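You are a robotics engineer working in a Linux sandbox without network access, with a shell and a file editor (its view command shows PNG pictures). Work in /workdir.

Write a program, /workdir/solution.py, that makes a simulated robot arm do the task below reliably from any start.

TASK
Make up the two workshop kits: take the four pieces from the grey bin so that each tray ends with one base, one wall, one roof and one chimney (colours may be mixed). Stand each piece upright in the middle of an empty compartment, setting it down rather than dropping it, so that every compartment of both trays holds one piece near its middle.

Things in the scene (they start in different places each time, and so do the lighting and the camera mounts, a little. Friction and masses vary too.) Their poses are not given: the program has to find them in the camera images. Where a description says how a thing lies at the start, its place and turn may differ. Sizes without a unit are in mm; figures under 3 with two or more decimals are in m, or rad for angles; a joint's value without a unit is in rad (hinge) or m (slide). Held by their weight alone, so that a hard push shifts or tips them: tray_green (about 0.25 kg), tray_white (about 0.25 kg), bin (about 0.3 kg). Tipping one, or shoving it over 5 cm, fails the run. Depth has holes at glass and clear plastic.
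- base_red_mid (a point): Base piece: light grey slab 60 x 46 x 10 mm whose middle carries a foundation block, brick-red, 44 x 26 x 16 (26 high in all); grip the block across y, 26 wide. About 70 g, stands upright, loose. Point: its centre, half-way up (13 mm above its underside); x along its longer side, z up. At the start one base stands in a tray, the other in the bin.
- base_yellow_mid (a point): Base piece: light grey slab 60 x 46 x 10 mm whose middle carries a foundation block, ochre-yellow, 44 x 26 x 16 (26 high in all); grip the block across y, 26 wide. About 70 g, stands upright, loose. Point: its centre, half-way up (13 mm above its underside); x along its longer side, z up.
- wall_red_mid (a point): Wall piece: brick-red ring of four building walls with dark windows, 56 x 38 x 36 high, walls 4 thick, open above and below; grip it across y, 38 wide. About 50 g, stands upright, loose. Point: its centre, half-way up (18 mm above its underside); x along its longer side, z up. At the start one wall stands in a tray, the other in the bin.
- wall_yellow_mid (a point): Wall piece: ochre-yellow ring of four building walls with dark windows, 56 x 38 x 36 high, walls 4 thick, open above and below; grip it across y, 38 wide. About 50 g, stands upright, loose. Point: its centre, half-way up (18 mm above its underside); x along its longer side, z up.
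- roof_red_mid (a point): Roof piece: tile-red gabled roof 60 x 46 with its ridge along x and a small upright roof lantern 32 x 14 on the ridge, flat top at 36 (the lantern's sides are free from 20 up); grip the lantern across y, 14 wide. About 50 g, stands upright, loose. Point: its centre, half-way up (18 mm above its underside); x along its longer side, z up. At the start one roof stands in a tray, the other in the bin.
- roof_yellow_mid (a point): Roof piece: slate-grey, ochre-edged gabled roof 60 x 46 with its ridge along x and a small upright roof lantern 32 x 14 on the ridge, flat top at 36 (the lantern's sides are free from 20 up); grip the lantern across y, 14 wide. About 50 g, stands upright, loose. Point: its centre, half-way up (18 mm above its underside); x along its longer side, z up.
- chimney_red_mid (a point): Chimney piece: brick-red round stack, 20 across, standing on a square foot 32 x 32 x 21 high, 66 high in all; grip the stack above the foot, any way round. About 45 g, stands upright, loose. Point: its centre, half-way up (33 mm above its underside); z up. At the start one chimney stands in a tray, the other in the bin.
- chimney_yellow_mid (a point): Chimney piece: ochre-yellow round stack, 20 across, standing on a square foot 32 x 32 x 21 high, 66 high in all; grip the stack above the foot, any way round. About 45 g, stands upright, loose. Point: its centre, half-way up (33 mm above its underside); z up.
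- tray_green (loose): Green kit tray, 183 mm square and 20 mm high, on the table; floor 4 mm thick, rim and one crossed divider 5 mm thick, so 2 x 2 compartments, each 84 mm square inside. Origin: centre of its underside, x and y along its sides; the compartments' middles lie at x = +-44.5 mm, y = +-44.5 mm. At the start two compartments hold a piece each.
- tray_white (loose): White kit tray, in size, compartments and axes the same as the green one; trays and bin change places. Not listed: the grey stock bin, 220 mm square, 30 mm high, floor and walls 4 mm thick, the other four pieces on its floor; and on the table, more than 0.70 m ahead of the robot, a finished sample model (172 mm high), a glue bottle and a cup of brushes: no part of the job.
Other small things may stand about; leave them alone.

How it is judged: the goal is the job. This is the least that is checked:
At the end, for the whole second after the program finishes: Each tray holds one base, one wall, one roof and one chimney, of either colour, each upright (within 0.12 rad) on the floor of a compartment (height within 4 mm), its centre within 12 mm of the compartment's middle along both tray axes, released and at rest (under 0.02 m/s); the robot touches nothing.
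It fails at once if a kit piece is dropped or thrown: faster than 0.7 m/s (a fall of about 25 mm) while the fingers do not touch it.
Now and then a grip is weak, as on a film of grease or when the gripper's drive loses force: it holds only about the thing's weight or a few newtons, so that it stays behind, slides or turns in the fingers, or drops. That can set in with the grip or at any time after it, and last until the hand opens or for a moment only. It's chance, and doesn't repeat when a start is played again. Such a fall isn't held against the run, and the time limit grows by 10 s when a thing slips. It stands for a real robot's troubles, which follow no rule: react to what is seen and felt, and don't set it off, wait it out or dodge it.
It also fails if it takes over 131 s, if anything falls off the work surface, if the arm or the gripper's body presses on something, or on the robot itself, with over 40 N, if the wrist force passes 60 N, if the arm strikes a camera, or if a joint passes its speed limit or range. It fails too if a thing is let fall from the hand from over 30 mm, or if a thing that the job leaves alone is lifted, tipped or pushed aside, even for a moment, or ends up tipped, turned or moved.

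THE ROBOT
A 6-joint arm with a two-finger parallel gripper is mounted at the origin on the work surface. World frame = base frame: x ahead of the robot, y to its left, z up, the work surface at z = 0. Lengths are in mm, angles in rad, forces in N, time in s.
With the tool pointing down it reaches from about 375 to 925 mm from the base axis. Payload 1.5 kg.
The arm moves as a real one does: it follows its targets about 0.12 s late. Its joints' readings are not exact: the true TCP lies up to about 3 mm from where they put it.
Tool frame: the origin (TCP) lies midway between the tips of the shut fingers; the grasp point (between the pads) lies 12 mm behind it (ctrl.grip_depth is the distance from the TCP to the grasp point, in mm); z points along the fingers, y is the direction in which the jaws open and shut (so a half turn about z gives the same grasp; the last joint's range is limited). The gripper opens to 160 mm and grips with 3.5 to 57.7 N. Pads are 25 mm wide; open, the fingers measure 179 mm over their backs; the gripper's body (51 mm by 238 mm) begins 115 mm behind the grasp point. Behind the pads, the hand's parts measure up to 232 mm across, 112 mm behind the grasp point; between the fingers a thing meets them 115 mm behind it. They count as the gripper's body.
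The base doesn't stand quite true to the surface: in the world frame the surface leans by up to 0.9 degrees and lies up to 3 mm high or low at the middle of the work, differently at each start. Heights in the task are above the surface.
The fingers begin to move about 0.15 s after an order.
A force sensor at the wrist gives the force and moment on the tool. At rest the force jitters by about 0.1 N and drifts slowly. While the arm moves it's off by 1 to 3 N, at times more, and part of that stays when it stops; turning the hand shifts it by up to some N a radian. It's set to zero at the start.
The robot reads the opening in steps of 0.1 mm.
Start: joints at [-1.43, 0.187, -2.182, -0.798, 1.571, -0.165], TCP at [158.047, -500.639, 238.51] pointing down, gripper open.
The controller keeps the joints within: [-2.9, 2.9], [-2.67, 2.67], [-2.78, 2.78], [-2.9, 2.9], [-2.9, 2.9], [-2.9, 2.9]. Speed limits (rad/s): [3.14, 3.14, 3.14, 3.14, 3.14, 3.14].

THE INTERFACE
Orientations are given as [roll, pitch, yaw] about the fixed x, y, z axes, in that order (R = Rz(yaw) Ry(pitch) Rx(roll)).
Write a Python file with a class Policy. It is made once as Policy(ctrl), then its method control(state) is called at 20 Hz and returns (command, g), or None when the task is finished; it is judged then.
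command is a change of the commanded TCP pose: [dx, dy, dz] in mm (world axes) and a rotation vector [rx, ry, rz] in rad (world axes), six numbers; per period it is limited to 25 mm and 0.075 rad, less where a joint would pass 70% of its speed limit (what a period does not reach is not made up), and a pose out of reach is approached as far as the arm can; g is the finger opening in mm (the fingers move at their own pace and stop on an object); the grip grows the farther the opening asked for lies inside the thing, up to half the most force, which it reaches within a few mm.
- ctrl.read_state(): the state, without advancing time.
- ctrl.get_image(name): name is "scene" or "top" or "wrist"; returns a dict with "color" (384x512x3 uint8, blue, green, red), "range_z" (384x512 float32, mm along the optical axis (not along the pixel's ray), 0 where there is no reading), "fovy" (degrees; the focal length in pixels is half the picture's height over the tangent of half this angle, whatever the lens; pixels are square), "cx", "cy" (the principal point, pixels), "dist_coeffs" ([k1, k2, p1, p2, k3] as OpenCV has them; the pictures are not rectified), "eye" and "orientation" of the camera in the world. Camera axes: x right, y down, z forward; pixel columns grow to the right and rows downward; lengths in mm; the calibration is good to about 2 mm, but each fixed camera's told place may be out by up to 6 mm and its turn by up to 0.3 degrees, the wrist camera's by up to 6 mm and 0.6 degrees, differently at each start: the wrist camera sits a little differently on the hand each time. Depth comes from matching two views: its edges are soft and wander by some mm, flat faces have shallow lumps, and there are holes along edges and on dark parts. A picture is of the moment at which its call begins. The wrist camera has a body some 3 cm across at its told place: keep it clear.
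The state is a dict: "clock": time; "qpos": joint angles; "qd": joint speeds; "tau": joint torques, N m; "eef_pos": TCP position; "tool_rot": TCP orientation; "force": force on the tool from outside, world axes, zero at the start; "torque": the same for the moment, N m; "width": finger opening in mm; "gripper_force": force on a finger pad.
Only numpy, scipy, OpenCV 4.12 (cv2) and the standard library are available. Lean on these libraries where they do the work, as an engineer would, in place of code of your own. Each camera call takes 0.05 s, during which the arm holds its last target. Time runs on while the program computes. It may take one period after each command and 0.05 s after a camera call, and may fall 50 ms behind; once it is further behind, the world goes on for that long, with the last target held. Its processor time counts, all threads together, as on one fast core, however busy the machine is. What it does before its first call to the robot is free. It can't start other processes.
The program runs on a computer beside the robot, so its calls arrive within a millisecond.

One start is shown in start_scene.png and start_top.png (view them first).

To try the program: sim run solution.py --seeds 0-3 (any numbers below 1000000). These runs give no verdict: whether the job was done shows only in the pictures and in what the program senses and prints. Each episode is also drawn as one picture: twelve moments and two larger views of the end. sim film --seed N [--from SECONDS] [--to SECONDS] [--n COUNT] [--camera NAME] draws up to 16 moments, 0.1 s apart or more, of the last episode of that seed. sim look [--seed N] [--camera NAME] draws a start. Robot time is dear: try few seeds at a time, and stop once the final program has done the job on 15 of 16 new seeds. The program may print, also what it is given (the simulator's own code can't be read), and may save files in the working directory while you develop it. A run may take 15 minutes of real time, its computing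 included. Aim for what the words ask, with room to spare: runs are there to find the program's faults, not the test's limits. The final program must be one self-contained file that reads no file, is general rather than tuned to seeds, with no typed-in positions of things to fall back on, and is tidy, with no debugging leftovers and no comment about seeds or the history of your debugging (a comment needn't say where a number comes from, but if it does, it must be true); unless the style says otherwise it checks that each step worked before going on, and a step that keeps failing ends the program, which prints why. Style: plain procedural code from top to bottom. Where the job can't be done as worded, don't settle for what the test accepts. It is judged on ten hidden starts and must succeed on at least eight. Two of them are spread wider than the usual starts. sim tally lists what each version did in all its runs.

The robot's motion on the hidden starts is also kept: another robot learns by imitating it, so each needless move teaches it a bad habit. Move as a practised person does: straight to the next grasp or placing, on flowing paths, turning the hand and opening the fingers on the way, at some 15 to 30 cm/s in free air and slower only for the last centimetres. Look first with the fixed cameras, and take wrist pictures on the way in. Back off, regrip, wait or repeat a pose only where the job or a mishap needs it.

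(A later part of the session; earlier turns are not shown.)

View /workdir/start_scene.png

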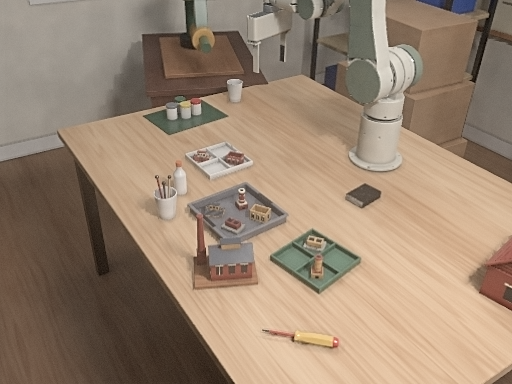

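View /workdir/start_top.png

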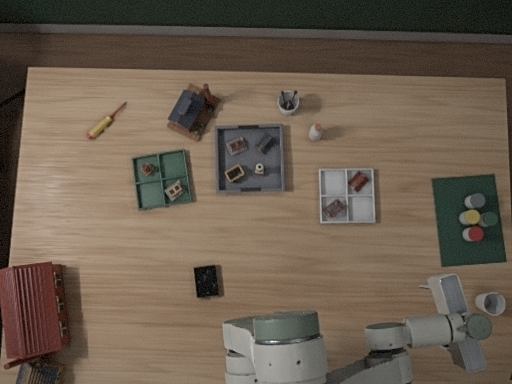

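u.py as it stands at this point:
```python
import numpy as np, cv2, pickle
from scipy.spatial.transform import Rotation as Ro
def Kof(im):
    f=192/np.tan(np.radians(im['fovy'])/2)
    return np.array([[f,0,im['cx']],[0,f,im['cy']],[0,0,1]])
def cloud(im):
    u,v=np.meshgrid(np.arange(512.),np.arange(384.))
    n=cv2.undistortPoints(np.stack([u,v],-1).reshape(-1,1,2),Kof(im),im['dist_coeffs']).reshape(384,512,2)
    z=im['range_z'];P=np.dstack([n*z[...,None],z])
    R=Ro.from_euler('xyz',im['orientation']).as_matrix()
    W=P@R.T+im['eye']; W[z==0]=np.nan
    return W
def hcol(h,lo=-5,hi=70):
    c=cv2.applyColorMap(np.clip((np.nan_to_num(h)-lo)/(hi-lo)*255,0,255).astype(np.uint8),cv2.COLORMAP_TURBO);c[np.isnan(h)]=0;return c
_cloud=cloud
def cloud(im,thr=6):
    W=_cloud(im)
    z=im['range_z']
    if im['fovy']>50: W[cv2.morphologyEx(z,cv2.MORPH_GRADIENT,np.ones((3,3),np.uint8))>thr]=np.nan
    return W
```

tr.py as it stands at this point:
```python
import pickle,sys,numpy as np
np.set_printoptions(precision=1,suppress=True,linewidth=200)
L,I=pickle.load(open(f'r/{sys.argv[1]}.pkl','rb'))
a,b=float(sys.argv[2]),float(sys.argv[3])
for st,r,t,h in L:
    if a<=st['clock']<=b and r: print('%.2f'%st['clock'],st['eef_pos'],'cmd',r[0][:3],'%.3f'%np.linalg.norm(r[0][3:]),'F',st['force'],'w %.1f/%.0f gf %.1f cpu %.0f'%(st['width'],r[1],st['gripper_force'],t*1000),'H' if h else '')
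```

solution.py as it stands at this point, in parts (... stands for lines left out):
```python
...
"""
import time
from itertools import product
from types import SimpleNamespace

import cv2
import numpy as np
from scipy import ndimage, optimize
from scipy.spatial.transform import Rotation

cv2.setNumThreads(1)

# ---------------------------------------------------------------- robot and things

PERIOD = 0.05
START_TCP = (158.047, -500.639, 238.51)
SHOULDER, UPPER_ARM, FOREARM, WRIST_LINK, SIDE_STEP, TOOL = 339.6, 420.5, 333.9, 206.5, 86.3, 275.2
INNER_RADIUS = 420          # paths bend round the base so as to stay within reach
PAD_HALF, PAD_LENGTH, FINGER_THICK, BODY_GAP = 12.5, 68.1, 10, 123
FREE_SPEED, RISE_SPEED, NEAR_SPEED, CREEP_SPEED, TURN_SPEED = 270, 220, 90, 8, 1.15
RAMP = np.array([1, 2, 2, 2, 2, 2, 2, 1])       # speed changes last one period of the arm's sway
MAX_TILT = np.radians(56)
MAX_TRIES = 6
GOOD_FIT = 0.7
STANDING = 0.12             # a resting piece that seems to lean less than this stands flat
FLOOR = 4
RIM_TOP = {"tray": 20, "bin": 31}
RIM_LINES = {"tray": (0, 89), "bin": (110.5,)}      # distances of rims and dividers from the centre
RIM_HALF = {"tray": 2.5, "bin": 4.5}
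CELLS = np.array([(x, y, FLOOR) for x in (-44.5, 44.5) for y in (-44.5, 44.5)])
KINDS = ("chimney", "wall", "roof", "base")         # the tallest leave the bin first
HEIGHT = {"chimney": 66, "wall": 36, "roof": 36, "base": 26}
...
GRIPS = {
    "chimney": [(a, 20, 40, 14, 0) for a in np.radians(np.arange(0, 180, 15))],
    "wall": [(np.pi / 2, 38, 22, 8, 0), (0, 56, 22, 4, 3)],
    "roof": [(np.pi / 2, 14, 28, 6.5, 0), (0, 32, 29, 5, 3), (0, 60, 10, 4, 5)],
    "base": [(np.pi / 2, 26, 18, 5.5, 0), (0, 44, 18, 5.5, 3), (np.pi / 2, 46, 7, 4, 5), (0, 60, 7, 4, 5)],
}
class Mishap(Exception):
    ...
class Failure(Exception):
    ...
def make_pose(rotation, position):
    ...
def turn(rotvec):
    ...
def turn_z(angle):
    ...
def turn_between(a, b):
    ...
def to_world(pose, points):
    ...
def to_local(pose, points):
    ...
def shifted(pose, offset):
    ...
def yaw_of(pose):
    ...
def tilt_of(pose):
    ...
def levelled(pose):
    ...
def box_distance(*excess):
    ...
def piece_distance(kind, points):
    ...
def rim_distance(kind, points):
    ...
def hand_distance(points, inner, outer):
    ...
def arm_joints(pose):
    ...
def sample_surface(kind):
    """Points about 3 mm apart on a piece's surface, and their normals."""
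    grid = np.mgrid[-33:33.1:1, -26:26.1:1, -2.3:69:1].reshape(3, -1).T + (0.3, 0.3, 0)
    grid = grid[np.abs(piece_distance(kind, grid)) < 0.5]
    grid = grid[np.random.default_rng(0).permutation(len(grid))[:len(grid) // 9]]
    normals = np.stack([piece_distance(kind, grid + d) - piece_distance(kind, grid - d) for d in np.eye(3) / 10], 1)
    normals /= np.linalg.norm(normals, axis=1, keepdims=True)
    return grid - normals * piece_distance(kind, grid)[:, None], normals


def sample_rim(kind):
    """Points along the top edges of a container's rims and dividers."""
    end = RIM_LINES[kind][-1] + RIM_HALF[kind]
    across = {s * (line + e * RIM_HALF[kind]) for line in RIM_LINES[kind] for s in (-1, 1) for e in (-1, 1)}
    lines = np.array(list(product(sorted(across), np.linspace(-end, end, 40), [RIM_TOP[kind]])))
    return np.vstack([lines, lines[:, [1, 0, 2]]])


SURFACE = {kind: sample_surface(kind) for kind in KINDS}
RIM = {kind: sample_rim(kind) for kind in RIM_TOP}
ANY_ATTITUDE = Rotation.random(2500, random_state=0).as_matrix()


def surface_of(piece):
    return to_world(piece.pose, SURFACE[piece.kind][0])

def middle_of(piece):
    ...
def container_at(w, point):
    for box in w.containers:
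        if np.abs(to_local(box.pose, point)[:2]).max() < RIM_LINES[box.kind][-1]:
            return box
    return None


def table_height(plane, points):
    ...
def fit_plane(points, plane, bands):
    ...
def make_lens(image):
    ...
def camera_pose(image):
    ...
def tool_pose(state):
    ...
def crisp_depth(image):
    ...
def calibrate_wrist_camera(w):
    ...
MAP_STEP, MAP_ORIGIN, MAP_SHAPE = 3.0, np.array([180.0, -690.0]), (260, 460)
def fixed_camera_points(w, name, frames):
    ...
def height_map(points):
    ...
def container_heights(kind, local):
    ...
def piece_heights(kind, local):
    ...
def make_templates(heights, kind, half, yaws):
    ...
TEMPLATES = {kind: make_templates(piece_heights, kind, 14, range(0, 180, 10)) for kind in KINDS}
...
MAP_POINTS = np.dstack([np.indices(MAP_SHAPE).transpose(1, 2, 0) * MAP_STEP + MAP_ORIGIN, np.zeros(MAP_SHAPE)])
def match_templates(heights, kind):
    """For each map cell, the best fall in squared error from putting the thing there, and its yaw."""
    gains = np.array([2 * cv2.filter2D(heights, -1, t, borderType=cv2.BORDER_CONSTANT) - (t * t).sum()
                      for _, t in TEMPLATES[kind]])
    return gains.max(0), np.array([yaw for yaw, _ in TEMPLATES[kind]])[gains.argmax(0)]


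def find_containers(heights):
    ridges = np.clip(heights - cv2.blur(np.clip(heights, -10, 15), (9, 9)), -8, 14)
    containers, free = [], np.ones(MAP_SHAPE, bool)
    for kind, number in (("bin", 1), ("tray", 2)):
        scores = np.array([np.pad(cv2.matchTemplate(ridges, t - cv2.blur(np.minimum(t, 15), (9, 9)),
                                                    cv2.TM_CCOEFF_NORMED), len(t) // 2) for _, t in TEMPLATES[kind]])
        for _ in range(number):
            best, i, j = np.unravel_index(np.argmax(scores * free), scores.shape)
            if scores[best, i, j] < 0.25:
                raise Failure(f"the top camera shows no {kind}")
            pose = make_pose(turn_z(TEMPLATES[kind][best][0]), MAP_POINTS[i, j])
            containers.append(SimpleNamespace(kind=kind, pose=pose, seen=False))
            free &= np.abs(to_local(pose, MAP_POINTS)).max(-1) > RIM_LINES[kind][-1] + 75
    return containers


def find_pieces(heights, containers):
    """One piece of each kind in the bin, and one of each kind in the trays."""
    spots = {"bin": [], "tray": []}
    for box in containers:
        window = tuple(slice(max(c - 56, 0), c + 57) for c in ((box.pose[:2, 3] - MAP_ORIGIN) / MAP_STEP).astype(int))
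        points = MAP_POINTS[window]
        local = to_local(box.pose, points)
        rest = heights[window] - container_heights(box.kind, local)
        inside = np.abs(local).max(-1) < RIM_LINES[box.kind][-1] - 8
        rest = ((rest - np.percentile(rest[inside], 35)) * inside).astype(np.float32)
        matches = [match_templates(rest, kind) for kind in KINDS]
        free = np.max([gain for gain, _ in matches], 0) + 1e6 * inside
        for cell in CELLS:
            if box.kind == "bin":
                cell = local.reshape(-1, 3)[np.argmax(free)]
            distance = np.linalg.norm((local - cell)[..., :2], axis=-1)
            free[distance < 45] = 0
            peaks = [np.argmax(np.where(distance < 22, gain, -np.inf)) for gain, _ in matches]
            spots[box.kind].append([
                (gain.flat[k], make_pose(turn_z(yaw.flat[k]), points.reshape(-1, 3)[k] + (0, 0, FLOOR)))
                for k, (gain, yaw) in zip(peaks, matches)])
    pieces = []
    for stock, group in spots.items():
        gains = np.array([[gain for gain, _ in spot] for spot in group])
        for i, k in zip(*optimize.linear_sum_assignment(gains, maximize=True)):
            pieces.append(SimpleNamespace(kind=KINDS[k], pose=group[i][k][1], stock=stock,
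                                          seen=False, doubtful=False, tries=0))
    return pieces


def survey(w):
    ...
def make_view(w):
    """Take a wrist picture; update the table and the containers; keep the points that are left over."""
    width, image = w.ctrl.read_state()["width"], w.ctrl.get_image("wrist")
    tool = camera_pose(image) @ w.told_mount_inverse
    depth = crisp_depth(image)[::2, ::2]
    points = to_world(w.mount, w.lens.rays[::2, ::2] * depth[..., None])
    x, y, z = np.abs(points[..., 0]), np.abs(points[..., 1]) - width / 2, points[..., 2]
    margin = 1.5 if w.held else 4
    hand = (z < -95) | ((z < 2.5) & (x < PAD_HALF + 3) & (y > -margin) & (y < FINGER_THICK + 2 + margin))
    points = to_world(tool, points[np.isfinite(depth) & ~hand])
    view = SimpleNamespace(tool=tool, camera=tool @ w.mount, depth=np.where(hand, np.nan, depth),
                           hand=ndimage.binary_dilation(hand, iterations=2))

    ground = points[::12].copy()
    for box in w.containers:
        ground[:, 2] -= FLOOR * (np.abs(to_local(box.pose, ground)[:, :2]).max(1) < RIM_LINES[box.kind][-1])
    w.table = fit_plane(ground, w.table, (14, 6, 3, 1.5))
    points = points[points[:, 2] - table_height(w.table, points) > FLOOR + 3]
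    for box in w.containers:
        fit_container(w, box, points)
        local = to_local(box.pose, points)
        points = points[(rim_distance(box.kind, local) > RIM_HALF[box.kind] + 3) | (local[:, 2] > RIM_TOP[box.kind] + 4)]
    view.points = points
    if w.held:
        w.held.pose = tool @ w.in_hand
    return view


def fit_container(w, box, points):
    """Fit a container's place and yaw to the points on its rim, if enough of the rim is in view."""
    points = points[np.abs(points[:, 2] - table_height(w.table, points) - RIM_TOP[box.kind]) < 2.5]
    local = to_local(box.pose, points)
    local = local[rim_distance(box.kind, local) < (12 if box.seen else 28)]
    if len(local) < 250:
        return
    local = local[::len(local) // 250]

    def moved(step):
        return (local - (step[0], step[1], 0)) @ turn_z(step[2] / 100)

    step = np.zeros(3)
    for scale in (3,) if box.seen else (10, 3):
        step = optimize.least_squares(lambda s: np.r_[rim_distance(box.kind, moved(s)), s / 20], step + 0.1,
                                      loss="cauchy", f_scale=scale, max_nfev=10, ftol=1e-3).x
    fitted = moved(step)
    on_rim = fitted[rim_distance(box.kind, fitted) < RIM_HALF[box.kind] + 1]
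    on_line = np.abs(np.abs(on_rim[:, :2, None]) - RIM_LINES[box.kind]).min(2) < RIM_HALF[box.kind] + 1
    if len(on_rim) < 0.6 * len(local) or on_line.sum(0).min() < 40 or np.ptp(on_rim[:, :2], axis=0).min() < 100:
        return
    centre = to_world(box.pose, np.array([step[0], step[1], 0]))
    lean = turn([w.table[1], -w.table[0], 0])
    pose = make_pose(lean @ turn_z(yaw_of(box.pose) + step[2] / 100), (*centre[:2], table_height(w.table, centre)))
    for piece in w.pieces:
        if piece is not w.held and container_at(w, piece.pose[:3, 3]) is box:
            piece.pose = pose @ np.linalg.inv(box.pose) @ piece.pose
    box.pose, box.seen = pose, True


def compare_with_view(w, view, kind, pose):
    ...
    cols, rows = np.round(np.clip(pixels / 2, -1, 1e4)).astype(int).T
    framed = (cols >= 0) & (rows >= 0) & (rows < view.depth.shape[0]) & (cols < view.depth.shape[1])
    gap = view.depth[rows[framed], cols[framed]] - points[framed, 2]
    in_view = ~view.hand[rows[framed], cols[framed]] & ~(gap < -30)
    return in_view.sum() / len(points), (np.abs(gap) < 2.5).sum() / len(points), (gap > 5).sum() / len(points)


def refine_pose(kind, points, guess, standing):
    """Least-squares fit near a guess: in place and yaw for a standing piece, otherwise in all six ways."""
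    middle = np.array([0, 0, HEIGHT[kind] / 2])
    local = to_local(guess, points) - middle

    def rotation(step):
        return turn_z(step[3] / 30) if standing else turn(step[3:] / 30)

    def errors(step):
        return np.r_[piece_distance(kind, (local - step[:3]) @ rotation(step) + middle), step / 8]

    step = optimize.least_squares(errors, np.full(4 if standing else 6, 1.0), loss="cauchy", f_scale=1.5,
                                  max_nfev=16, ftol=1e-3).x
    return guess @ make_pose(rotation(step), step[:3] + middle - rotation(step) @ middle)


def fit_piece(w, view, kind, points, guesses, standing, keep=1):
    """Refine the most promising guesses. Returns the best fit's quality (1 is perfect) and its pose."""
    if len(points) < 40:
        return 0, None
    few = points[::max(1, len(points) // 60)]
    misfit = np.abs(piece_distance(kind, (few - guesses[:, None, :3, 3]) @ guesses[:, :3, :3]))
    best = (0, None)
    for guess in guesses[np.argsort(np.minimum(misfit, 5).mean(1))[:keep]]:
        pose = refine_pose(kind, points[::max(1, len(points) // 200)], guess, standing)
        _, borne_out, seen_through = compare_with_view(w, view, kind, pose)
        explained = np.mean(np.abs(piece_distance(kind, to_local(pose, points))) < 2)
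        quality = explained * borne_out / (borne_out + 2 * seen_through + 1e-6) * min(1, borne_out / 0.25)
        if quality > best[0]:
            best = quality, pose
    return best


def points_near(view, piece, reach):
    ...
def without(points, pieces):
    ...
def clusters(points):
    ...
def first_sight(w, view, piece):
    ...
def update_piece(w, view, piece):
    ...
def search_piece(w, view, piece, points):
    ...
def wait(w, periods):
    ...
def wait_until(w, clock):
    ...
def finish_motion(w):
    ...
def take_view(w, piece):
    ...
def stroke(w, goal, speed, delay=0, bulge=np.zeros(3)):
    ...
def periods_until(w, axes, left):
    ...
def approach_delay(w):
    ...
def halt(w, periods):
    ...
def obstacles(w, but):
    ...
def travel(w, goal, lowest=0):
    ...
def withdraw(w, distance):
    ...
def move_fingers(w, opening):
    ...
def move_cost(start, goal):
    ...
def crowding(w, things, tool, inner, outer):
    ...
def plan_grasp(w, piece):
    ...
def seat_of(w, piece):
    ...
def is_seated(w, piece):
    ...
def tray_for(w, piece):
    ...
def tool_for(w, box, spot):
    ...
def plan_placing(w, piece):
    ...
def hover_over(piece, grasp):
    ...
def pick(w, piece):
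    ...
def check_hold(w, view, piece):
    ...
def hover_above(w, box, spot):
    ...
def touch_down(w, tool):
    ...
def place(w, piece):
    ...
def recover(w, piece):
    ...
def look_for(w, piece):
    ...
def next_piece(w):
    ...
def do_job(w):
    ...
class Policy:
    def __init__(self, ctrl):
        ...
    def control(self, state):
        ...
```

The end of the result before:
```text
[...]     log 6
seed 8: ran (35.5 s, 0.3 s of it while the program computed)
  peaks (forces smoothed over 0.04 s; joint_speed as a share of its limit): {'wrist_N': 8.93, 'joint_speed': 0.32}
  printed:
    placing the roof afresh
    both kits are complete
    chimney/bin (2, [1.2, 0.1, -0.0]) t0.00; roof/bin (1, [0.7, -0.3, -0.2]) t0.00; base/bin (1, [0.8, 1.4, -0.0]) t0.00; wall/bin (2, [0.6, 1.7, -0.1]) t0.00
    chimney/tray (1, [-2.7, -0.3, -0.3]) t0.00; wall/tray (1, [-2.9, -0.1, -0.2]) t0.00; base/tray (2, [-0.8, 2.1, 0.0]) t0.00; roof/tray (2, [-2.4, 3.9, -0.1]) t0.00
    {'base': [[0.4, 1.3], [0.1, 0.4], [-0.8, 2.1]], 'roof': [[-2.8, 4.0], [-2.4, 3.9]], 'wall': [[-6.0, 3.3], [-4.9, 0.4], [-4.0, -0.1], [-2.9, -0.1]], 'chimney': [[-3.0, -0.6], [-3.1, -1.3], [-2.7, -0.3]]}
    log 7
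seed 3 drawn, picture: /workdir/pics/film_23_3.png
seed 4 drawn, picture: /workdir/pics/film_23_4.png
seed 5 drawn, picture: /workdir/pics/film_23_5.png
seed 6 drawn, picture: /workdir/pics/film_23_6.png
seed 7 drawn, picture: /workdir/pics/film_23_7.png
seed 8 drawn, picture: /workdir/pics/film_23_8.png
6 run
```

```bash
cd /workdir; cat r/2.txt; echo; sed -n 15,50p r/3.txt; echo; sed -n 15,90p r/5.txt; echo; grep -A40 "place \['roof" r/4.txt | head -40; echo;  grep -A14 "place \['roof" r/7.txt
cat > sh.py <<'E'
import sys
from u import *
T=[]
for a in sys.argv[1:]:
    k,i=map(int,a.split(':'));im=pickle.load(open(f'r/{k}.pkl','rb'))[1][i]['im'];T.append(np.hstack([im['color'],hcol(cloud(im,7)[...,2])]))
if len(T)%2:T.append(T[0]*0)
cv2.imwrite('a.png',np.vstack([np.hstack(T[i:i+2]) for i in range(0,len(T),2)]))
E
python3 sh.py 2:2 2:3 3:5 3:6 5:7 5:8
```

View /workdir/a.png

```text
0.00 pick ['chimney']
3.80 view 0 [True, False, False]
      fit chimney n=280 g=300 q=0.99 [400.9  332.32   1.07] yaw 2.74 tilt 0.00 d=
4.15 view 1 [True, False, False]
      fit chimney n=265 g=1 q=1.00 [401.13 332.62   0.72] yaw 2.72 tilt 0.00 d=[-0.72  0.33  0.15]
      fit base n=638 g=300 q=1.00 [417.98 427.78   1.92] yaw 2.52 tilt 0.00 d=
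      fit roof n=834 g=300 q=1.00 [488.72 338.48   2.23] yaw 0.41 tilt 0.00 d=
      fit wall n=834 g=300 q=0.00 
5.40 move_fingers [12.0]
5.75 place ['chimney']
7.55 view 2 [True, False, True]
      fit chimney n=650 g=1 q=1.00 [530.57  57.87  52.04] yaw 2.72 tilt 0.02 d=[ 1.22 -0.47  0.11]
7.65 touch_down ['']
      fit wall n=1431 g=300 q=0.00 [644.57  16.41   2.61] yaw 1.27 tilt 0.00 d=
      fit roof n=1431 g=300 q=0.99 [639.65  17.89   2.62] yaw 1.01 tilt 0.00 d=
      fit base n=938 g=300 q=0.90 [574.12 108.48   2.65] yaw 1.42 tilt 0.00 d=
8.70 move_fingers [31.3]
9.05 view 3 [True, False, True]
      fit chimney n=779 g=1 q=1.00 [547.46  30.76   1.53] yaw 2.74 tilt 0.00 d=[ 0.84 -0.58 -0.46]
9.15 pick ['base']
      fit chimney n=577 g=1 q=1.00 [579.99 161.94  62.93] yaw 1.18 tilt 0.01 d=[ 0.48 -0.98 -0.09]
6.32 touch_down ['']
7.32 move_fingers [31.3]
7.67 view 3 [True, False, True]
      fit chimney n=696 g=1 q=1.00 [583.09 196.08   5.01] yaw 1.17 tilt 0.00 d=[ 0.86 -0.8  -0.39]
7.77 pick ['wall']
8.22 view 4 [True, False, True]
      fit base n=703 g=300 q=0.98 [497.82 208.8    5.82] yaw 1.28 tilt 0.00 d=
      fit chimney n=359 g=1 q=1.00 [582.8  196.7    4.87] yaw 1.16 tilt 0.00 d=[-0.31  0.4   0.06]
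9.52 view 5 [True, False, True]
      fit wall n=260 g=1 q=0.66 [ 694.8  -107.84    5.32] yaw -0.01 tilt 0.00 d=[2.29 1.41 1.03]
      NOT FOUND wall [0.99 0.52 0.  ]
9.62 recover ['wall']
      fit base n=896 g=300 q=1.00 [683.42  -9.76   4.73] yaw 1.24 tilt 0.00 d=
10.42 look_for ['base']
11.67 view 6 [True, False, True]
      fit chimney n=417 g=1 q=0.99 [581.58 196.76   5.48] yaw 1.16 tilt 0.00 d=[-1.22  0.06  0.61]
      fit base n=778 g=1 q=0.95 [683.2   -9.59   4.11] yaw 1.23 tilt 0.00 d=[-1.29  0.01 -0.12]
      fit roof n=737 g=1 q=1.00 [589.94 -12.7    5.2 ] yaw -0.12 tilt 0.00 d=[-3.24 -0.5   0.01]
      fit wall n=465 g=1 q=1.00 [ 694.18 -109.33    3.72] yaw -0.03 tilt 0.00 d=[ 0.63 -0.24 -0.07]
11.77 pick ['wall']
12.52 view 7 [True, False, True]
      fit wall n=303 g=1 q=0.70 [ 694.63 -107.73    5.11] yaw -0.02 tilt 0.00 d=[1.49 0.58 0.85]
      NOT FOUND wall [1.   0.54 0.03]
12.62 recover ['wall']
      fit base n=836 g=1 q=1.00 [683.93  -8.56   4.71] yaw 1.24 tilt 0.00 d=[2.15 0.06 0.04]
13.42 look_for ['base']
14.67 view 8 [True, False, True]
      fit chimney n=420 g=1 q=1.00 [581.55 196.51   5.4 ] yaw 1.15 tilt 0.00 d=[-0.03 -0.24 -0.07]
      fit base n=786 g=1 q=0.99 [685.25  -7.42   4.16] yaw 1.21 tilt 0.00 d=[-0.19  1.76  0.06]
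      fit roof n=714 g=1 q=1.00 [589.72 -12.69   5.18] yaw -0.12 tilt 0.00 d=[-0.28 -0.7   0.07]
      fit wall n=498 g=1 q=0.79 [ 694.75 -109.2     3.71] yaw -0.03 tilt 0.00 d=[ 0.85 -0.21 -0.01]
14.77 pick ['wall']
15.52 view 9 [True, False, True]
      fit wall n=308 g=1 q=0.59 [ 694.62 -107.6     5.17] yaw -0.03 tilt 0.00 d=[0.72 1.59 0.94]
      NOT FOUND wall [1.   0.46 0.02]

      fit roof n=278 g=300 q=0.05 [605.07 306.58  29.57] yaw 1.45 tilt 0.00 d=
      fit wall n=278 g=300 q=1.00 [605.4  303.32   5.82] yaw 1.46 tilt 0.00 d=
8.38 move_fingers [31.3]
8.72 view 3 [True, False, True]
      fit chimney n=736 g=1 q=1.00 [508.03 315.71   6.3 ] yaw 1.95 tilt 0.00 d=[ 0.9  -0.56 -0.4 ]
8.82 pick ['wall']
      fit wall n=1349 g=1 q=1.00 [605.03 303.52   5.97] yaw 1.46 tilt 0.00 d=[-0.47 -0.17  0.04]
9.28 view 4 [True, False, True]
      fit chimney n=359 g=1 q=1.00 [507.11 315.65   6.25] yaw 1.95 tilt 0.00 d=[-0.81 -0.1   0.09]
10.07 view 5 [True, False, True]
      fit wall n=352 g=1 q=1.00 [604.75 305.27   5.8 ] yaw 1.46 tilt 0.00 d=[-1.36  0.89 -0.04]
10.97 move_fingers [48.0]
11.32 place ['wall']
11.82 view 6 [True, False, True]
      fit wall n=1076 g=1 q=1.00 [603.53 305.4   34.29] yaw 1.43 tilt 0.01 d=[-0.04  0.57 -0.01]
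11.93 touch_down ['']
12.93 move_fingers [67.9]
13.28 view 7 [True, False, True]
      fit wall n=1136 g=1 q=1.00 [596.16 301.16   5.95] yaw 1.38 tilt 0.00 d=[ 0.57  0.57 -0.15]
13.38 pick ['wall']
13.82 view 8 [True, False, True]
      fit wall n=434 g=1 q=1.00 [595.89 300.61   5.92] yaw 1.38 tilt 0.00 d=[-0.19 -1.03 -0.02]
16.32 view 9 [True, False, True]
      fit wall n=234 g=1 q=0.85 [ 562.14 -338.84   -2.27] yaw 1.74 tilt 0.00 d=[-0.5   1.3   0.32]
      fit roof n=1013 g=1 q=1.00 [ 464.16 -336.1    -2.34] yaw 2.87 tilt 0.00 d=[0.14 0.71 0.32]
17.27 move_fingers [30.0]
17.62 place ['wall']
19.43 view 10 [True, False, True]
      fit wall n=780 g=1 q=1.00 [624.77 -35.04  49.33] yaw 1.50 tilt 0.01 d=[-0.48  0.81 -0.27]
      fit chimney n=528 g=300 q=0.99 [546.76   9.36   2.17] yaw 0.98 tilt 0.00 d=
20.23 view 11 [True, False, True]
      fit wall n=801 g=1 q=1.00 [634.27  -0.37  37.46] yaw 1.46 tilt 0.01 d=[ 0.72  0.61 -0.49]
      fit chimney n=823 g=1 q=1.00 [546.64   9.     2.33] yaw 0.93 tilt 0.00 d=[-0.12 -0.36  0.16]
20.77 view 12 [True, False, True]
      fit wall n=799 g=1 q=1.00 [634.04  -0.39  37.51] yaw 1.46 tilt 0.01 d=[ 0.51  0.59 -0.4 ]
      fit chimney n=848 g=1 q=1.00 [546.78   9.19   2.27] yaw 0.92 tilt 0.00 d=[ 0.14  0.18 -0.06]
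21.32 view 13 [True, False, True]
      fit wall n=793 g=1 q=1.00 [633.33  -0.3   37.56] yaw 1.47 tilt 0.01 d=[-0.29  0.7  -0.4 ]
      fit chimney n=857 g=1 q=1.00 [546.62   9.09   2.45] yaw 0.92 tilt 0.00 d=[-0.16 -0.1   0.18]
21.88 touch_down ['']
23.07 move_fingers [49.9]
23.43 view 14 [True, False, True]
      fit wall n=822 g=1 q=1.00 [635.28  -0.82   2.09] yaw 1.46 tilt 0.00 d=[ 1.04  0.24 -0.49]
23.52 pick ['roof']
      fit chimney n=1364 g=1 q=1.00 [546.59   9.09   2.41] yaw 0.92 tilt 0.00 d=[-0.03 -0.   -0.04]
23.98 view 15 [True, True, True]
      fit chimney n=651 g=1 q=1.00 [546.83   9.34   2.26] yaw 0.94 tilt 0.00 d=[-1.35  1.93  1.68]
      fit wall n=364 g=1 q=0.96 [635.96  -0.68   1.96] yaw 1.46 tilt 0.00 d=[-1.07  0.2   1.95]
25.48 view 16 [True, True, True]
      fit roof n=817 g=1 q=1.00 [ 464.04 -335.78   -2.18] yaw 2.89 tilt 0.00 d=[ 0.61 -0.88 -0.06]
      fit base n=887 g=1 q=1.00 [ 485.82 -249.39   -0.94] yaw 1.63 tilt 0.00 d=[ 1.07 -1.22 -0.1 ]
26.38 move_fingers [6.0]
26.73 place ['roof']
29.07 view 17 [True, True, True]
      fit roof n=888 g=1 q=1.00 [544.88  60.13  89.64] yaw 3.03 tilt 0.01 d=[-0.04  0.56 -0.15]
29.18 touch_down ['']
      fit base n=1047 g=300 q=0.97 [647.63  92.23   3.22] yaw -0.07 tilt 0.00 d=
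      fit chimney n=299 g=1 q=1.00 [546.07   9.64   2.23] yaw 0.97 tilt 0.00 d=[-0.51 -0.89  0.04]
      fit wall n=369 g=1 q=0.68 [636.67   2.87   2.11] yaw 1.48 tilt 0.00 d=[0.94 2.13 0.08]
      NOT FOUND wall [1.   0.77 0.  ]
30.38 move_fingers [25.8]
30.73 view 18 [True, True, True]
      fit roof n=1228 g=1 q=1.00 [555.39  97.16   3.52] yaw 3.05 tilt 0.00 d=[-0.04  0.16 -0.37]
30.82 look_for ['wall']
      fit base n=2004 g=1 q=0.93 [648.46  93.73   3.48] yaw -0.10 tilt 0.00 d=[0.12 1.44 0.2 ]
      fit chimney n=1219 g=1 q=0.96 [546.38   9.39   2.41] yaw 0.97 tilt 0.00 d=[-0.08 -0.71  0.02]
      fit wall n=1837 g=1 q=0.22 [636.14   3.27   2.18] yaw 1.47 tilt 0.00 d=[0.05 2.43 0.06]
      NOT FOUND wall [0.99 0.65 0.  ]
32.23 view 19 [True, True, True]
      fit wall n=151 g=1 q=0.94 [635.09   1.11   2.18] yaw 1.48 tilt 0.00 d=[-1.2   0.54  0.21]
      fit chimney n=279 g=1 q=1.00 [546.28   9.64   2.08] yaw 0.94 tilt 0.00 d=[-0.3   0.56 -0.17]
      fit base n=844 g=1 q=0.89 [650.22  92.5    3.21] yaw -0.08 tilt 0.00 d=[ 1.59 -0.95 -0.13]
32.33 pick ['base']
33.83 view 20 [True, True, True]
      fit base n=955 g=1 q=0.92 [ 483.8  -249.13   -0.96] yaw 1.65 tilt 0.00 d=[-2.11  1.38  0.12]
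34.73 move_fingers [18.0]

19.07 place ['roof']
19.48 recover ['roof']
20.27 look_for ['roof']
21.23 view 10 [True, True, True]
      fit roof n=284 g=1 q=0.01 [ 604.14 -352.37   23.75] yaw 1.49 tilt 0.00 d=[-9.74  1.77 -3.77]
      NOT FOUND roof [1.   0.   0.84]
      fit base n=620 g=1 q=0.99 [ 488.63 -276.62    4.93] yaw 0.07 tilt 0.00 d=[0.43 0.32 0.04]
      fit roof n=947 g=2500 q=1.00 [ 614.55 -354.85    3.36] yaw -1.63 tilt 0.01 d=
21.32 pick ['roof']
21.91 view 11 [True, True, True]
      fit roof n=1082 g=1 q=1.00 [ 614.25 -354.5     3.56] yaw -1.62 tilt 0.00 d=[0.07 1.08 0.08]
22.81 move_fingers [6.0]
23.16 place ['roof']
26.41 view 12 [True, True, True]
      fit roof n=1024 g=1 q=1.00 [570.09 285.61  93.38] yaw -1.62 tilt 0.01 d=[-0.21  0.99 -0.86]
26.51 touch_down ['']
      fit wall n=674 g=300 q=0.99 [486.94 332.86   6.81] yaw 0.29 tilt 0.00 d=
      fit base n=948 g=1 q=0.96 [560.91 233.     5.54] yaw 1.29 tilt 0.00 d=[ 0.11  0.01 -0.16]
      fit chimney n=431 g=1 q=1.00 [477.48 236.14   6.32] yaw 1.01 tilt 0.00 d=[-0.55 -0.9  -0.08]
27.76 move_fingers [25.8]
28.11 view 13 [True, True, True]
      fit roof n=1360 g=1 q=1.00 [572.04 321.09   5.82] yaw -1.64 tilt 0.00 d=[ 0.51  1.83 -0.82]
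28.21 pick ['base']
      fit base n=2221 g=1 q=0.89 [561.12 233.14   5.41] yaw 1.28 tilt 0.00 d=[0.31 1.14 0.08]
      fit wall n=1966 g=1 q=1.00 [486.71 332.32   6.86] yaw 0.29 tilt 0.00 d=[-0.16  0.45  0.28]
      fit chimney n=1637 g=1 q=1.00 [477.55 235.9    6.09] yaw 1.00 tilt 0.00 d=[ 0.15  0.75 -0.06]
31.01 view 14 [True, True, True]
      fit base n=913 g=1 q=0.95 [ 487.69 -274.96    5.59] yaw 0.10 tilt 0.00 d=[-0.99  1.11  0.12]
31.86 move_fingers [18.0]
32.21 place ['base']
34.01 view 15 [True, True, True]
      fit base n=1360 g=1 q=0.97 [570.21 -23.27  93.08] yaw -0.06 tilt 0.02 d=[-0.74  2.23 -0.83]
34.11 touch_down ['']
      fit chimney n=402 g=300 q=1.00 [583.01 -80.27   4.74] yaw 2.90 tilt 0.00 d=
      fit roof n=1223 g=1 q=0.98 [675.5    9.97   3.99] yaw 1.29 tilt 0.00 d=[ 0.96  0.81 -0.05]
      fit wall n=545 g=1 q=0.71 [668.73 -81.44   3.48] yaw 0.06 tilt 0.00 d=[ 0.18  0.83 -0.14]
35.36 move_fingers [38.0]
35.71 view 16 [True, True, True]
      fit base n=1610 g=1 q=0.94 [584.3   10.59   5.2 ] yaw -0.06 tilt 0.00 d=[-0.69  2.27 -0.78]
      fit roof n=2649 g=1 q=0.97 [675.65   9.03   3.88] yaw 1.30 tilt 0.00 d=[-0.52 -0.51  0.07]

21.75 place ['roof']
23.15 view 9 [True, False, True]
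      fit roof n=967 g=1 q=1.00 [434.63 -86.87  62.36] yaw 1.53 tilt 0.02 d=[-0.2   0.28 -0.16]
      fit wall n=663 g=300 q=0.99 [507.26 -52.16   3.52] yaw 1.35 tilt 0.00 d=
24.05 view 10 [True, True, True]
      fit roof n=1011 g=1 q=1.00 [424.76 -51.32  38.41] yaw 1.51 tilt 0.02 d=[-0.03 -0.33 -0.24]
24.15 touch_down ['']
      fit wall n=1064 g=1 q=0.57 [503.72 -51.62   3.4 ] yaw 1.36 tilt 0.00 d=[-0.83 -2.97  0.28]
      NOT FOUND wall [1.   0.17 0.2 ]
25.15 move_fingers [25.8]
25.50 view 11 [True, True, True]
      fit roof n=1339 g=1 q=1.00 [422.11 -48.2    4.38] yaw 1.51 tilt 0.00 d=[ 0.16 -0.19 -0.26]
25.60 look_for ['wall']
      fit wall n=1798 g=1 q=0.61 [503.64 -51.87   3.61] yaw 1.36 tilt 0.00 d=[-0.75 -3.17  0.51]
      NOT FOUND wall [0.98 0.11 0.25]
```

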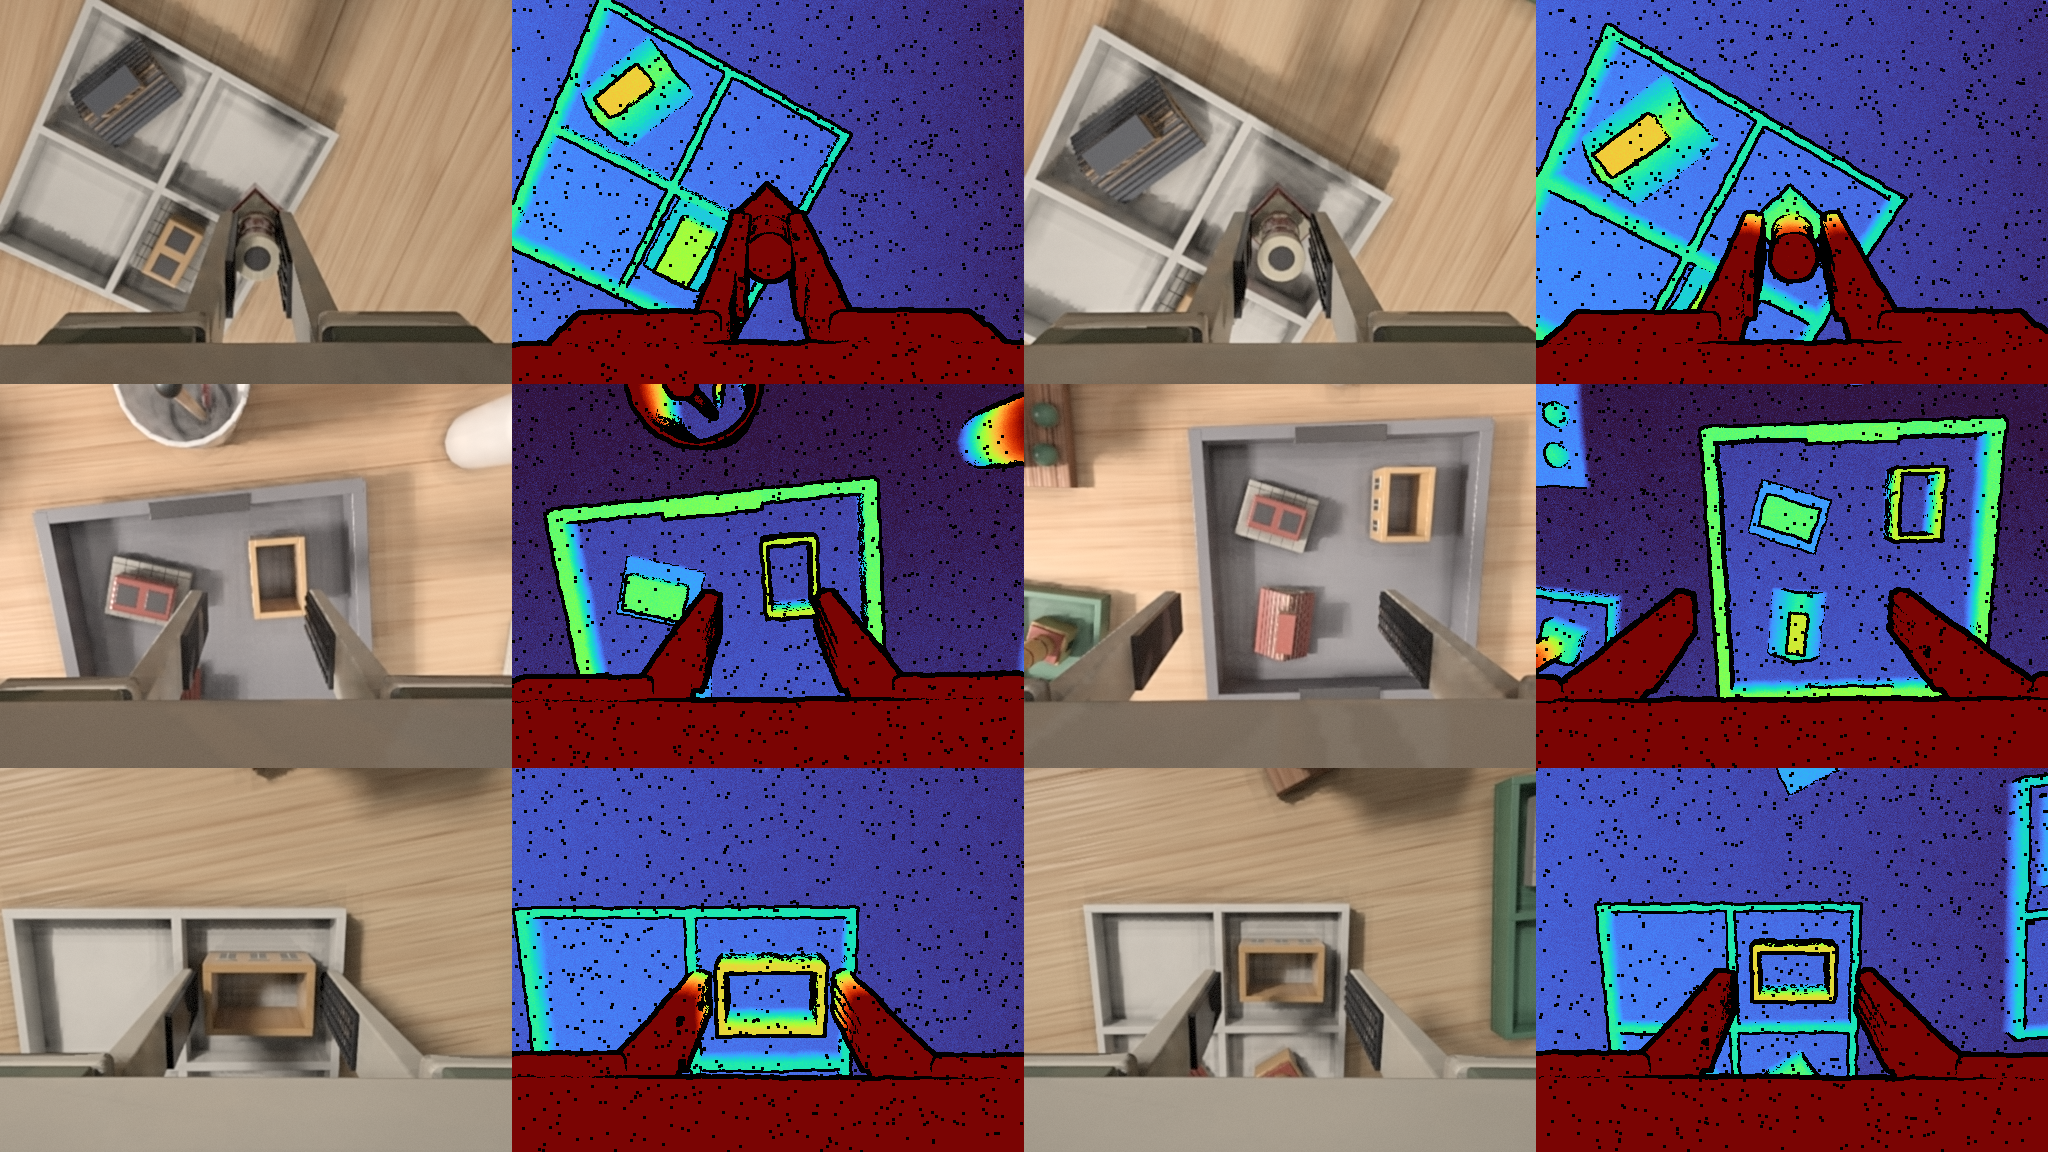

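```bash
cd /workdir; python3 tr.py 4 18.85 19.9; cp solution.py v1.py; cat edh.py - > ed3.py <<'E'
rep("import ndimage, optimize","import ndimage, optimize, spatial")
rep('"""Points about 3 mm apart on a piece\'s surface, and their normals."""','"""Points about 1 mm apart on a piece\'s surface, in random order, and their normals."""')
rep("[:len(grid) // 9]]","]")
rep("SURFACE = {kind: sample_surface(kind) for kind in KINDS}\n","FINE_SURFACE = {kind: sample_surface(kind) for kind in KINDS}\nSURFACE = {kind: (points[::9], normals[::9]) for kind, (points, normals) in FINE_SURFACE.items()}\n")
between("def refine_pose","def fit_piece",'''def refine_pose(view, kind, points, pose, standing):
    """Pull the faces that a piece turns to the camera onto the points. A standing piece stays level."""
    surface, normals = FINE_SURFACE[kind]
    facing = ((to_local(pose, view.camera[:3, 3]) - surface) * normals).sum(1) > 0
    surface, normals = surface[facing], normals[facing]
    tree = spatial.cKDTree(surface, balanced_tree=False)
    free = [0, 1, 2, 5] if standing else list(range(6))
    middle = np.array([0, 0, HEIGHT[kind] / 2])
    for scale in np.geomspace(5, 1, 12):
        local = to_local(pose, points)
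        distance, nearest = tree.query(local)
        gap = local - surface[nearest]
        past_edge = distance ** 2 - (gap * normals[nearest]).sum(1) ** 2 > 0.7
        pull = np.where(past_edge[:, None], gap / (distance[:, None] + 1e-9), normals[nearest])
        weight = 1 / np.sqrt(1 + (distance / scale) ** 2)
        slopes = np.c_[pull, np.cross(local - middle, pull) / 25][:, free] * weight[:, None]
        step = np.zeros(6)
        step[free] = np.linalg.solve(slopes.T @ slopes + np.eye(len(free)), slopes.T @ ((gap * pull).sum(1) * weight))
        rotation = turn(step[3:] / 25)
        pose = pose @ make_pose(rotation, step[:3] + middle - rotation @ middle)
    return pose


''')
rep("refine_pose(kind, points[::max(1, len(points) // 200)]","refine_pose(view, kind, points[::max(1, len(points) // 250)]")
rep('''on_line.sum(0).min() < 40 or np.ptp(on_rim[:, :2], axis=0).min() < 100:
        return
''','''on_line.sum(0).min() < 40 or np.ptp(on_rim[:, :2], axis=0).min() < 65:
        return False
''')
rep('''    if len(local) < 250:
        return
''','''    if len(local) < 250:
        return False
''')
rep("    box.pose, box.seen = pose, True\n","    box.pose, box.seen = pose, True\n    return True\n")
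rep("        fit_container(w, box, points)\n","        box.in_view = fit_container(w, box, points)\n")
rep("pose=pose, seen=False))","pose=pose, seen=False, in_view=False))")
rep("doubtful=False, tries=0)","doubtful=False, offsets=[], tries=0)")
open('solution.py','w').write(s)
E
python3 ed3.py
cat > ev.py <<'E'
import sys,pickle,time,importlib,numpy as np
from types import SimpleNamespace as NS
S=importlib.import_module(sys.argv[1])
np.set_printoptions(precision=2,suppress=True,linewidth=200)
Q=[];fp=S.fit_piece
def f(w,v,k,*a,**kw):
    r=fp(w,v,k,*a,**kw);Q.append(r[0]);return r
S.fit_piece=f
def world(sn):
    c=NS(read_state=lambda:sn['st'],get_image=lambda n:sn['im'])
    w=NS(ctrl=c,table=sn['table'],containers=sn['containers'],pieces=sn['pieces'],in_hand=sn['in_hand'],mount=sn['mount'],lens=S.make_lens(sn['im']),held=None)
    w.told_mount_inverse=np.linalg.inv(np.linalg.inv(S.tool_pose(sn['st']))@S.camera_pose(sn['im']))
    for p,h in zip(w.pieces,sn['held']):
        p.offsets=[]
        if h:w.held=p
    return w
if __name__=='__main__':
  allq={k:[] for k in S.KINDS};tt=[];sd={k:[] for k in S.KINDS}
  for k in sys.argv[2:]:
    L,I=pickle.load(open(f'r/{k}.pkl','rb'));O={}
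    for i,sn in enumerate(I):
        w=world(sn);old=[b.pose for b in w.containers];v=S.make_view(w)
        for p in w.pieces:
            if p is w.held: continue
            Q.clear();t=time.process_time();r=S.update_piece(w,v,p)
            if r is None: continue
            tt.append(time.process_time()-t);q=max(Q,default=0);allq[p.kind].append(q)
            if q<.8: print(k,i,p.kind,p.stock,p.seen,round(q,2),np.array(S.compare_with_view(w,v,p.kind,p.pose)))
            se=S.seat_of(w,p)
            if r and se and any(se[0] is b and b.pose is not o for b,o in zip(w.containers,old)) and not p.tries*(p.stock=='tray'): O.setdefault((p.kind,p.stock),[]).append((S.to_local(se[0].pose,p.pose[:3,3])-S.CELLS[se[1]])[:2])
    for kk,o in O.items():
        if len(o)>1: sd[kk[0]]+=list(np.abs(np.array(o)-np.mean(o,0)).ravel())
  for k in allq: print(k,len(allq[k]),np.percentile(allq[k],[5,25,50]),np.percentile(sd[k],[50,90,100]))
  print(np.percentile(tt,[50,90,100])*1000)
E
export OMP_NUM_THREADS=1; python3 ev.py v1 1 2 3 4 5 6 7 | tail -5;python3 ev.py solution 1 2 3 4 5 6 7
```

```text
18.88 [ 614.3 -354.5   25.3] cmd [0. 0. 0.] 0.000 F [-0.1 -0.4 -0.2] w 29.9/6 gf 0.0 cpu 0 
18.93 [ 614.5 -354.6   25.5] cmd [0. 0. 0.] 0.000 F [ 0.1 -0.1  0.4] w 25.7/6 gf 0.0 cpu 0 
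18.98 [ 614.5 -354.6   25.5] cmd [0. 0. 0.] 0.000 F [ 0.1 -0.1  0.3] w 17.4/6 gf 0.0 cpu 0 
19.02 [ 614.5 -354.7   25.5] cmd [0. 0. 0.] 0.000 F [-0.1 -0.  -0.1] w 13.8/6 gf 28.8 cpu 0 
19.07 [ 614.5 -354.7   25.5] cmd [0.  0.  0.7] 0.000 F [ 0.1 -0.   0.9] w 13.8/6 gf 28.9 cpu 12 H
19.12 [ 614.5 -354.6   25.5] cmd [0.  0.  2.1] 0.000 F [ 0.1 -0.1  0.3] w 13.8/6 gf 28.9 cpu 0 H
19.18 [ 614.5 -354.6   25.5] cmd [0.  0.  3.6] 0.000 F [0.1 0.2 0.6] w 13.8/6 gf 28.8 cpu 0 H
19.23 [ 614.3 -354.5   25.6] cmd [0. 0. 5.] 0.000 F [ 0.2 -0.1 -0.9] w 14.0/6 gf 6.9 cpu 0 H
19.27 [ 613.7 -354.1   26.5] cmd [0.  0.  6.4] 0.000 F [-0.  -0.2 -1.7] w 14.0/6 gf 2.4 cpu 0 H
19.32 [ 613.5 -353.9   29.4] cmd [0.  0.  7.8] 0.000 F [ 0.1 -0.1 -1.6] w 14.0/6 gf 2.1 cpu 0 H
19.38 [ 613.6 -353.9   34.4] cmd [0.  0.  9.3] 0.000 F [ 0.3 -0.1 -1.3] w 14.0/6 gf 2.1 cpu 0 H
19.43 [ 613.7 -354.1   41. ] cmd [ 0.  0. 10.] 0.000 F [-0.1 -0.4 -0.5] w 11.3/6 gf 0.0 cpu 0 H
19.48 [ 613.9 -354.3   49.1] cmd [0. 0. 8.] 0.000 F [ 0.  -0.2 -0.7] w 7.8/6 gf 0.0 cpu 0 
19.52 [ 614.2 -354.4   58.5] cmd [0. 0. 6.] 0.000 F [-0.3 -0.  -0.2] w 6.7/6 gf 0.0 cpu 0 
19.57 [ 614.9 -354.9   68.8] cmd [0. 0. 4.] 0.000 F [0.  0.  1.2] w 6.2/6 gf 0.0 cpu 0 
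19.62 [ 615.7 -355.4   78.4] cmd [0. 0. 2.] 0.000 F [0.6 0.1 2.2] w 6.1/6 gf 0.0 cpu 0 
19.68 [ 616.  -355.6   85.7] cmd [0. 0. 0.] 0.000 F [0.3 0.2 2.3] w 6.0/6 gf 0.0 cpu 0 
19.73 [ 615.9 -355.5   90.1] cmd [0. 0. 0.] 0.000 F [0.3 0.1 1.9] w 6.0/6 gf 0.0 cpu 0 
19.77 [ 615.5 -355.3   91.8] cmd [0. 0. 0.] 0.000 F [ 0.3 -0.   1.5] w 6.0/6 gf 0.0 cpu 0 
19.82 [ 614.9 -354.9   91.4] cmd [0. 0. 0.] 0.000 F [ 0.6 -0.3  0.9] w 6.0/6 gf 0.0 cpu 0 
19.88 [ 613.8 -354.2   89.9] cmd [0. 0. 0.] 0.000 F [ 0.2  0.3 -0.8] w 6.0/6 gf 0.0 cpu 0 
chimney 65 [0.98 1.   1.  ] [0.26 0.71 1.24]
wall 62 [0.59 0.86 1.  ] [0.22 0.64 1.06]
roof 58 [0.96 0.99 1.  ] [0.27 0.64 1.19]
base 63 [0.89 0.94 0.97] [0.53 0.82 1.11]
[ 6.14 12.19 25.61]
3 5 wall bin True 0.69 [0.93 0.48 0.01]
3 16 wall bin True 0.57 [1.   0.33 0.03]
4 8 chimney tray False 0 [0.81 0.35 0.07]
4 10 roof bin True 0.0 [1.   0.   0.86]
6 5 roof tray True 0.61 [0.55 0.15 0.  ]
7 5 wall bin True 0.76 [1.   0.38 0.06]
chimney 65 [0.97 1.   1.  ] [0.28 0.75 1.23]
wall 62 [0.82 0.99 1.  ] [0.28 0.75 1.09]
roof 58 [0.97 0.99 1.  ] [0.29 0.92 1.25]
base 64 [0.87 0.93 0.96] [0.39 0.77 1.05]
[ 8.18 14.27 54.81]
```

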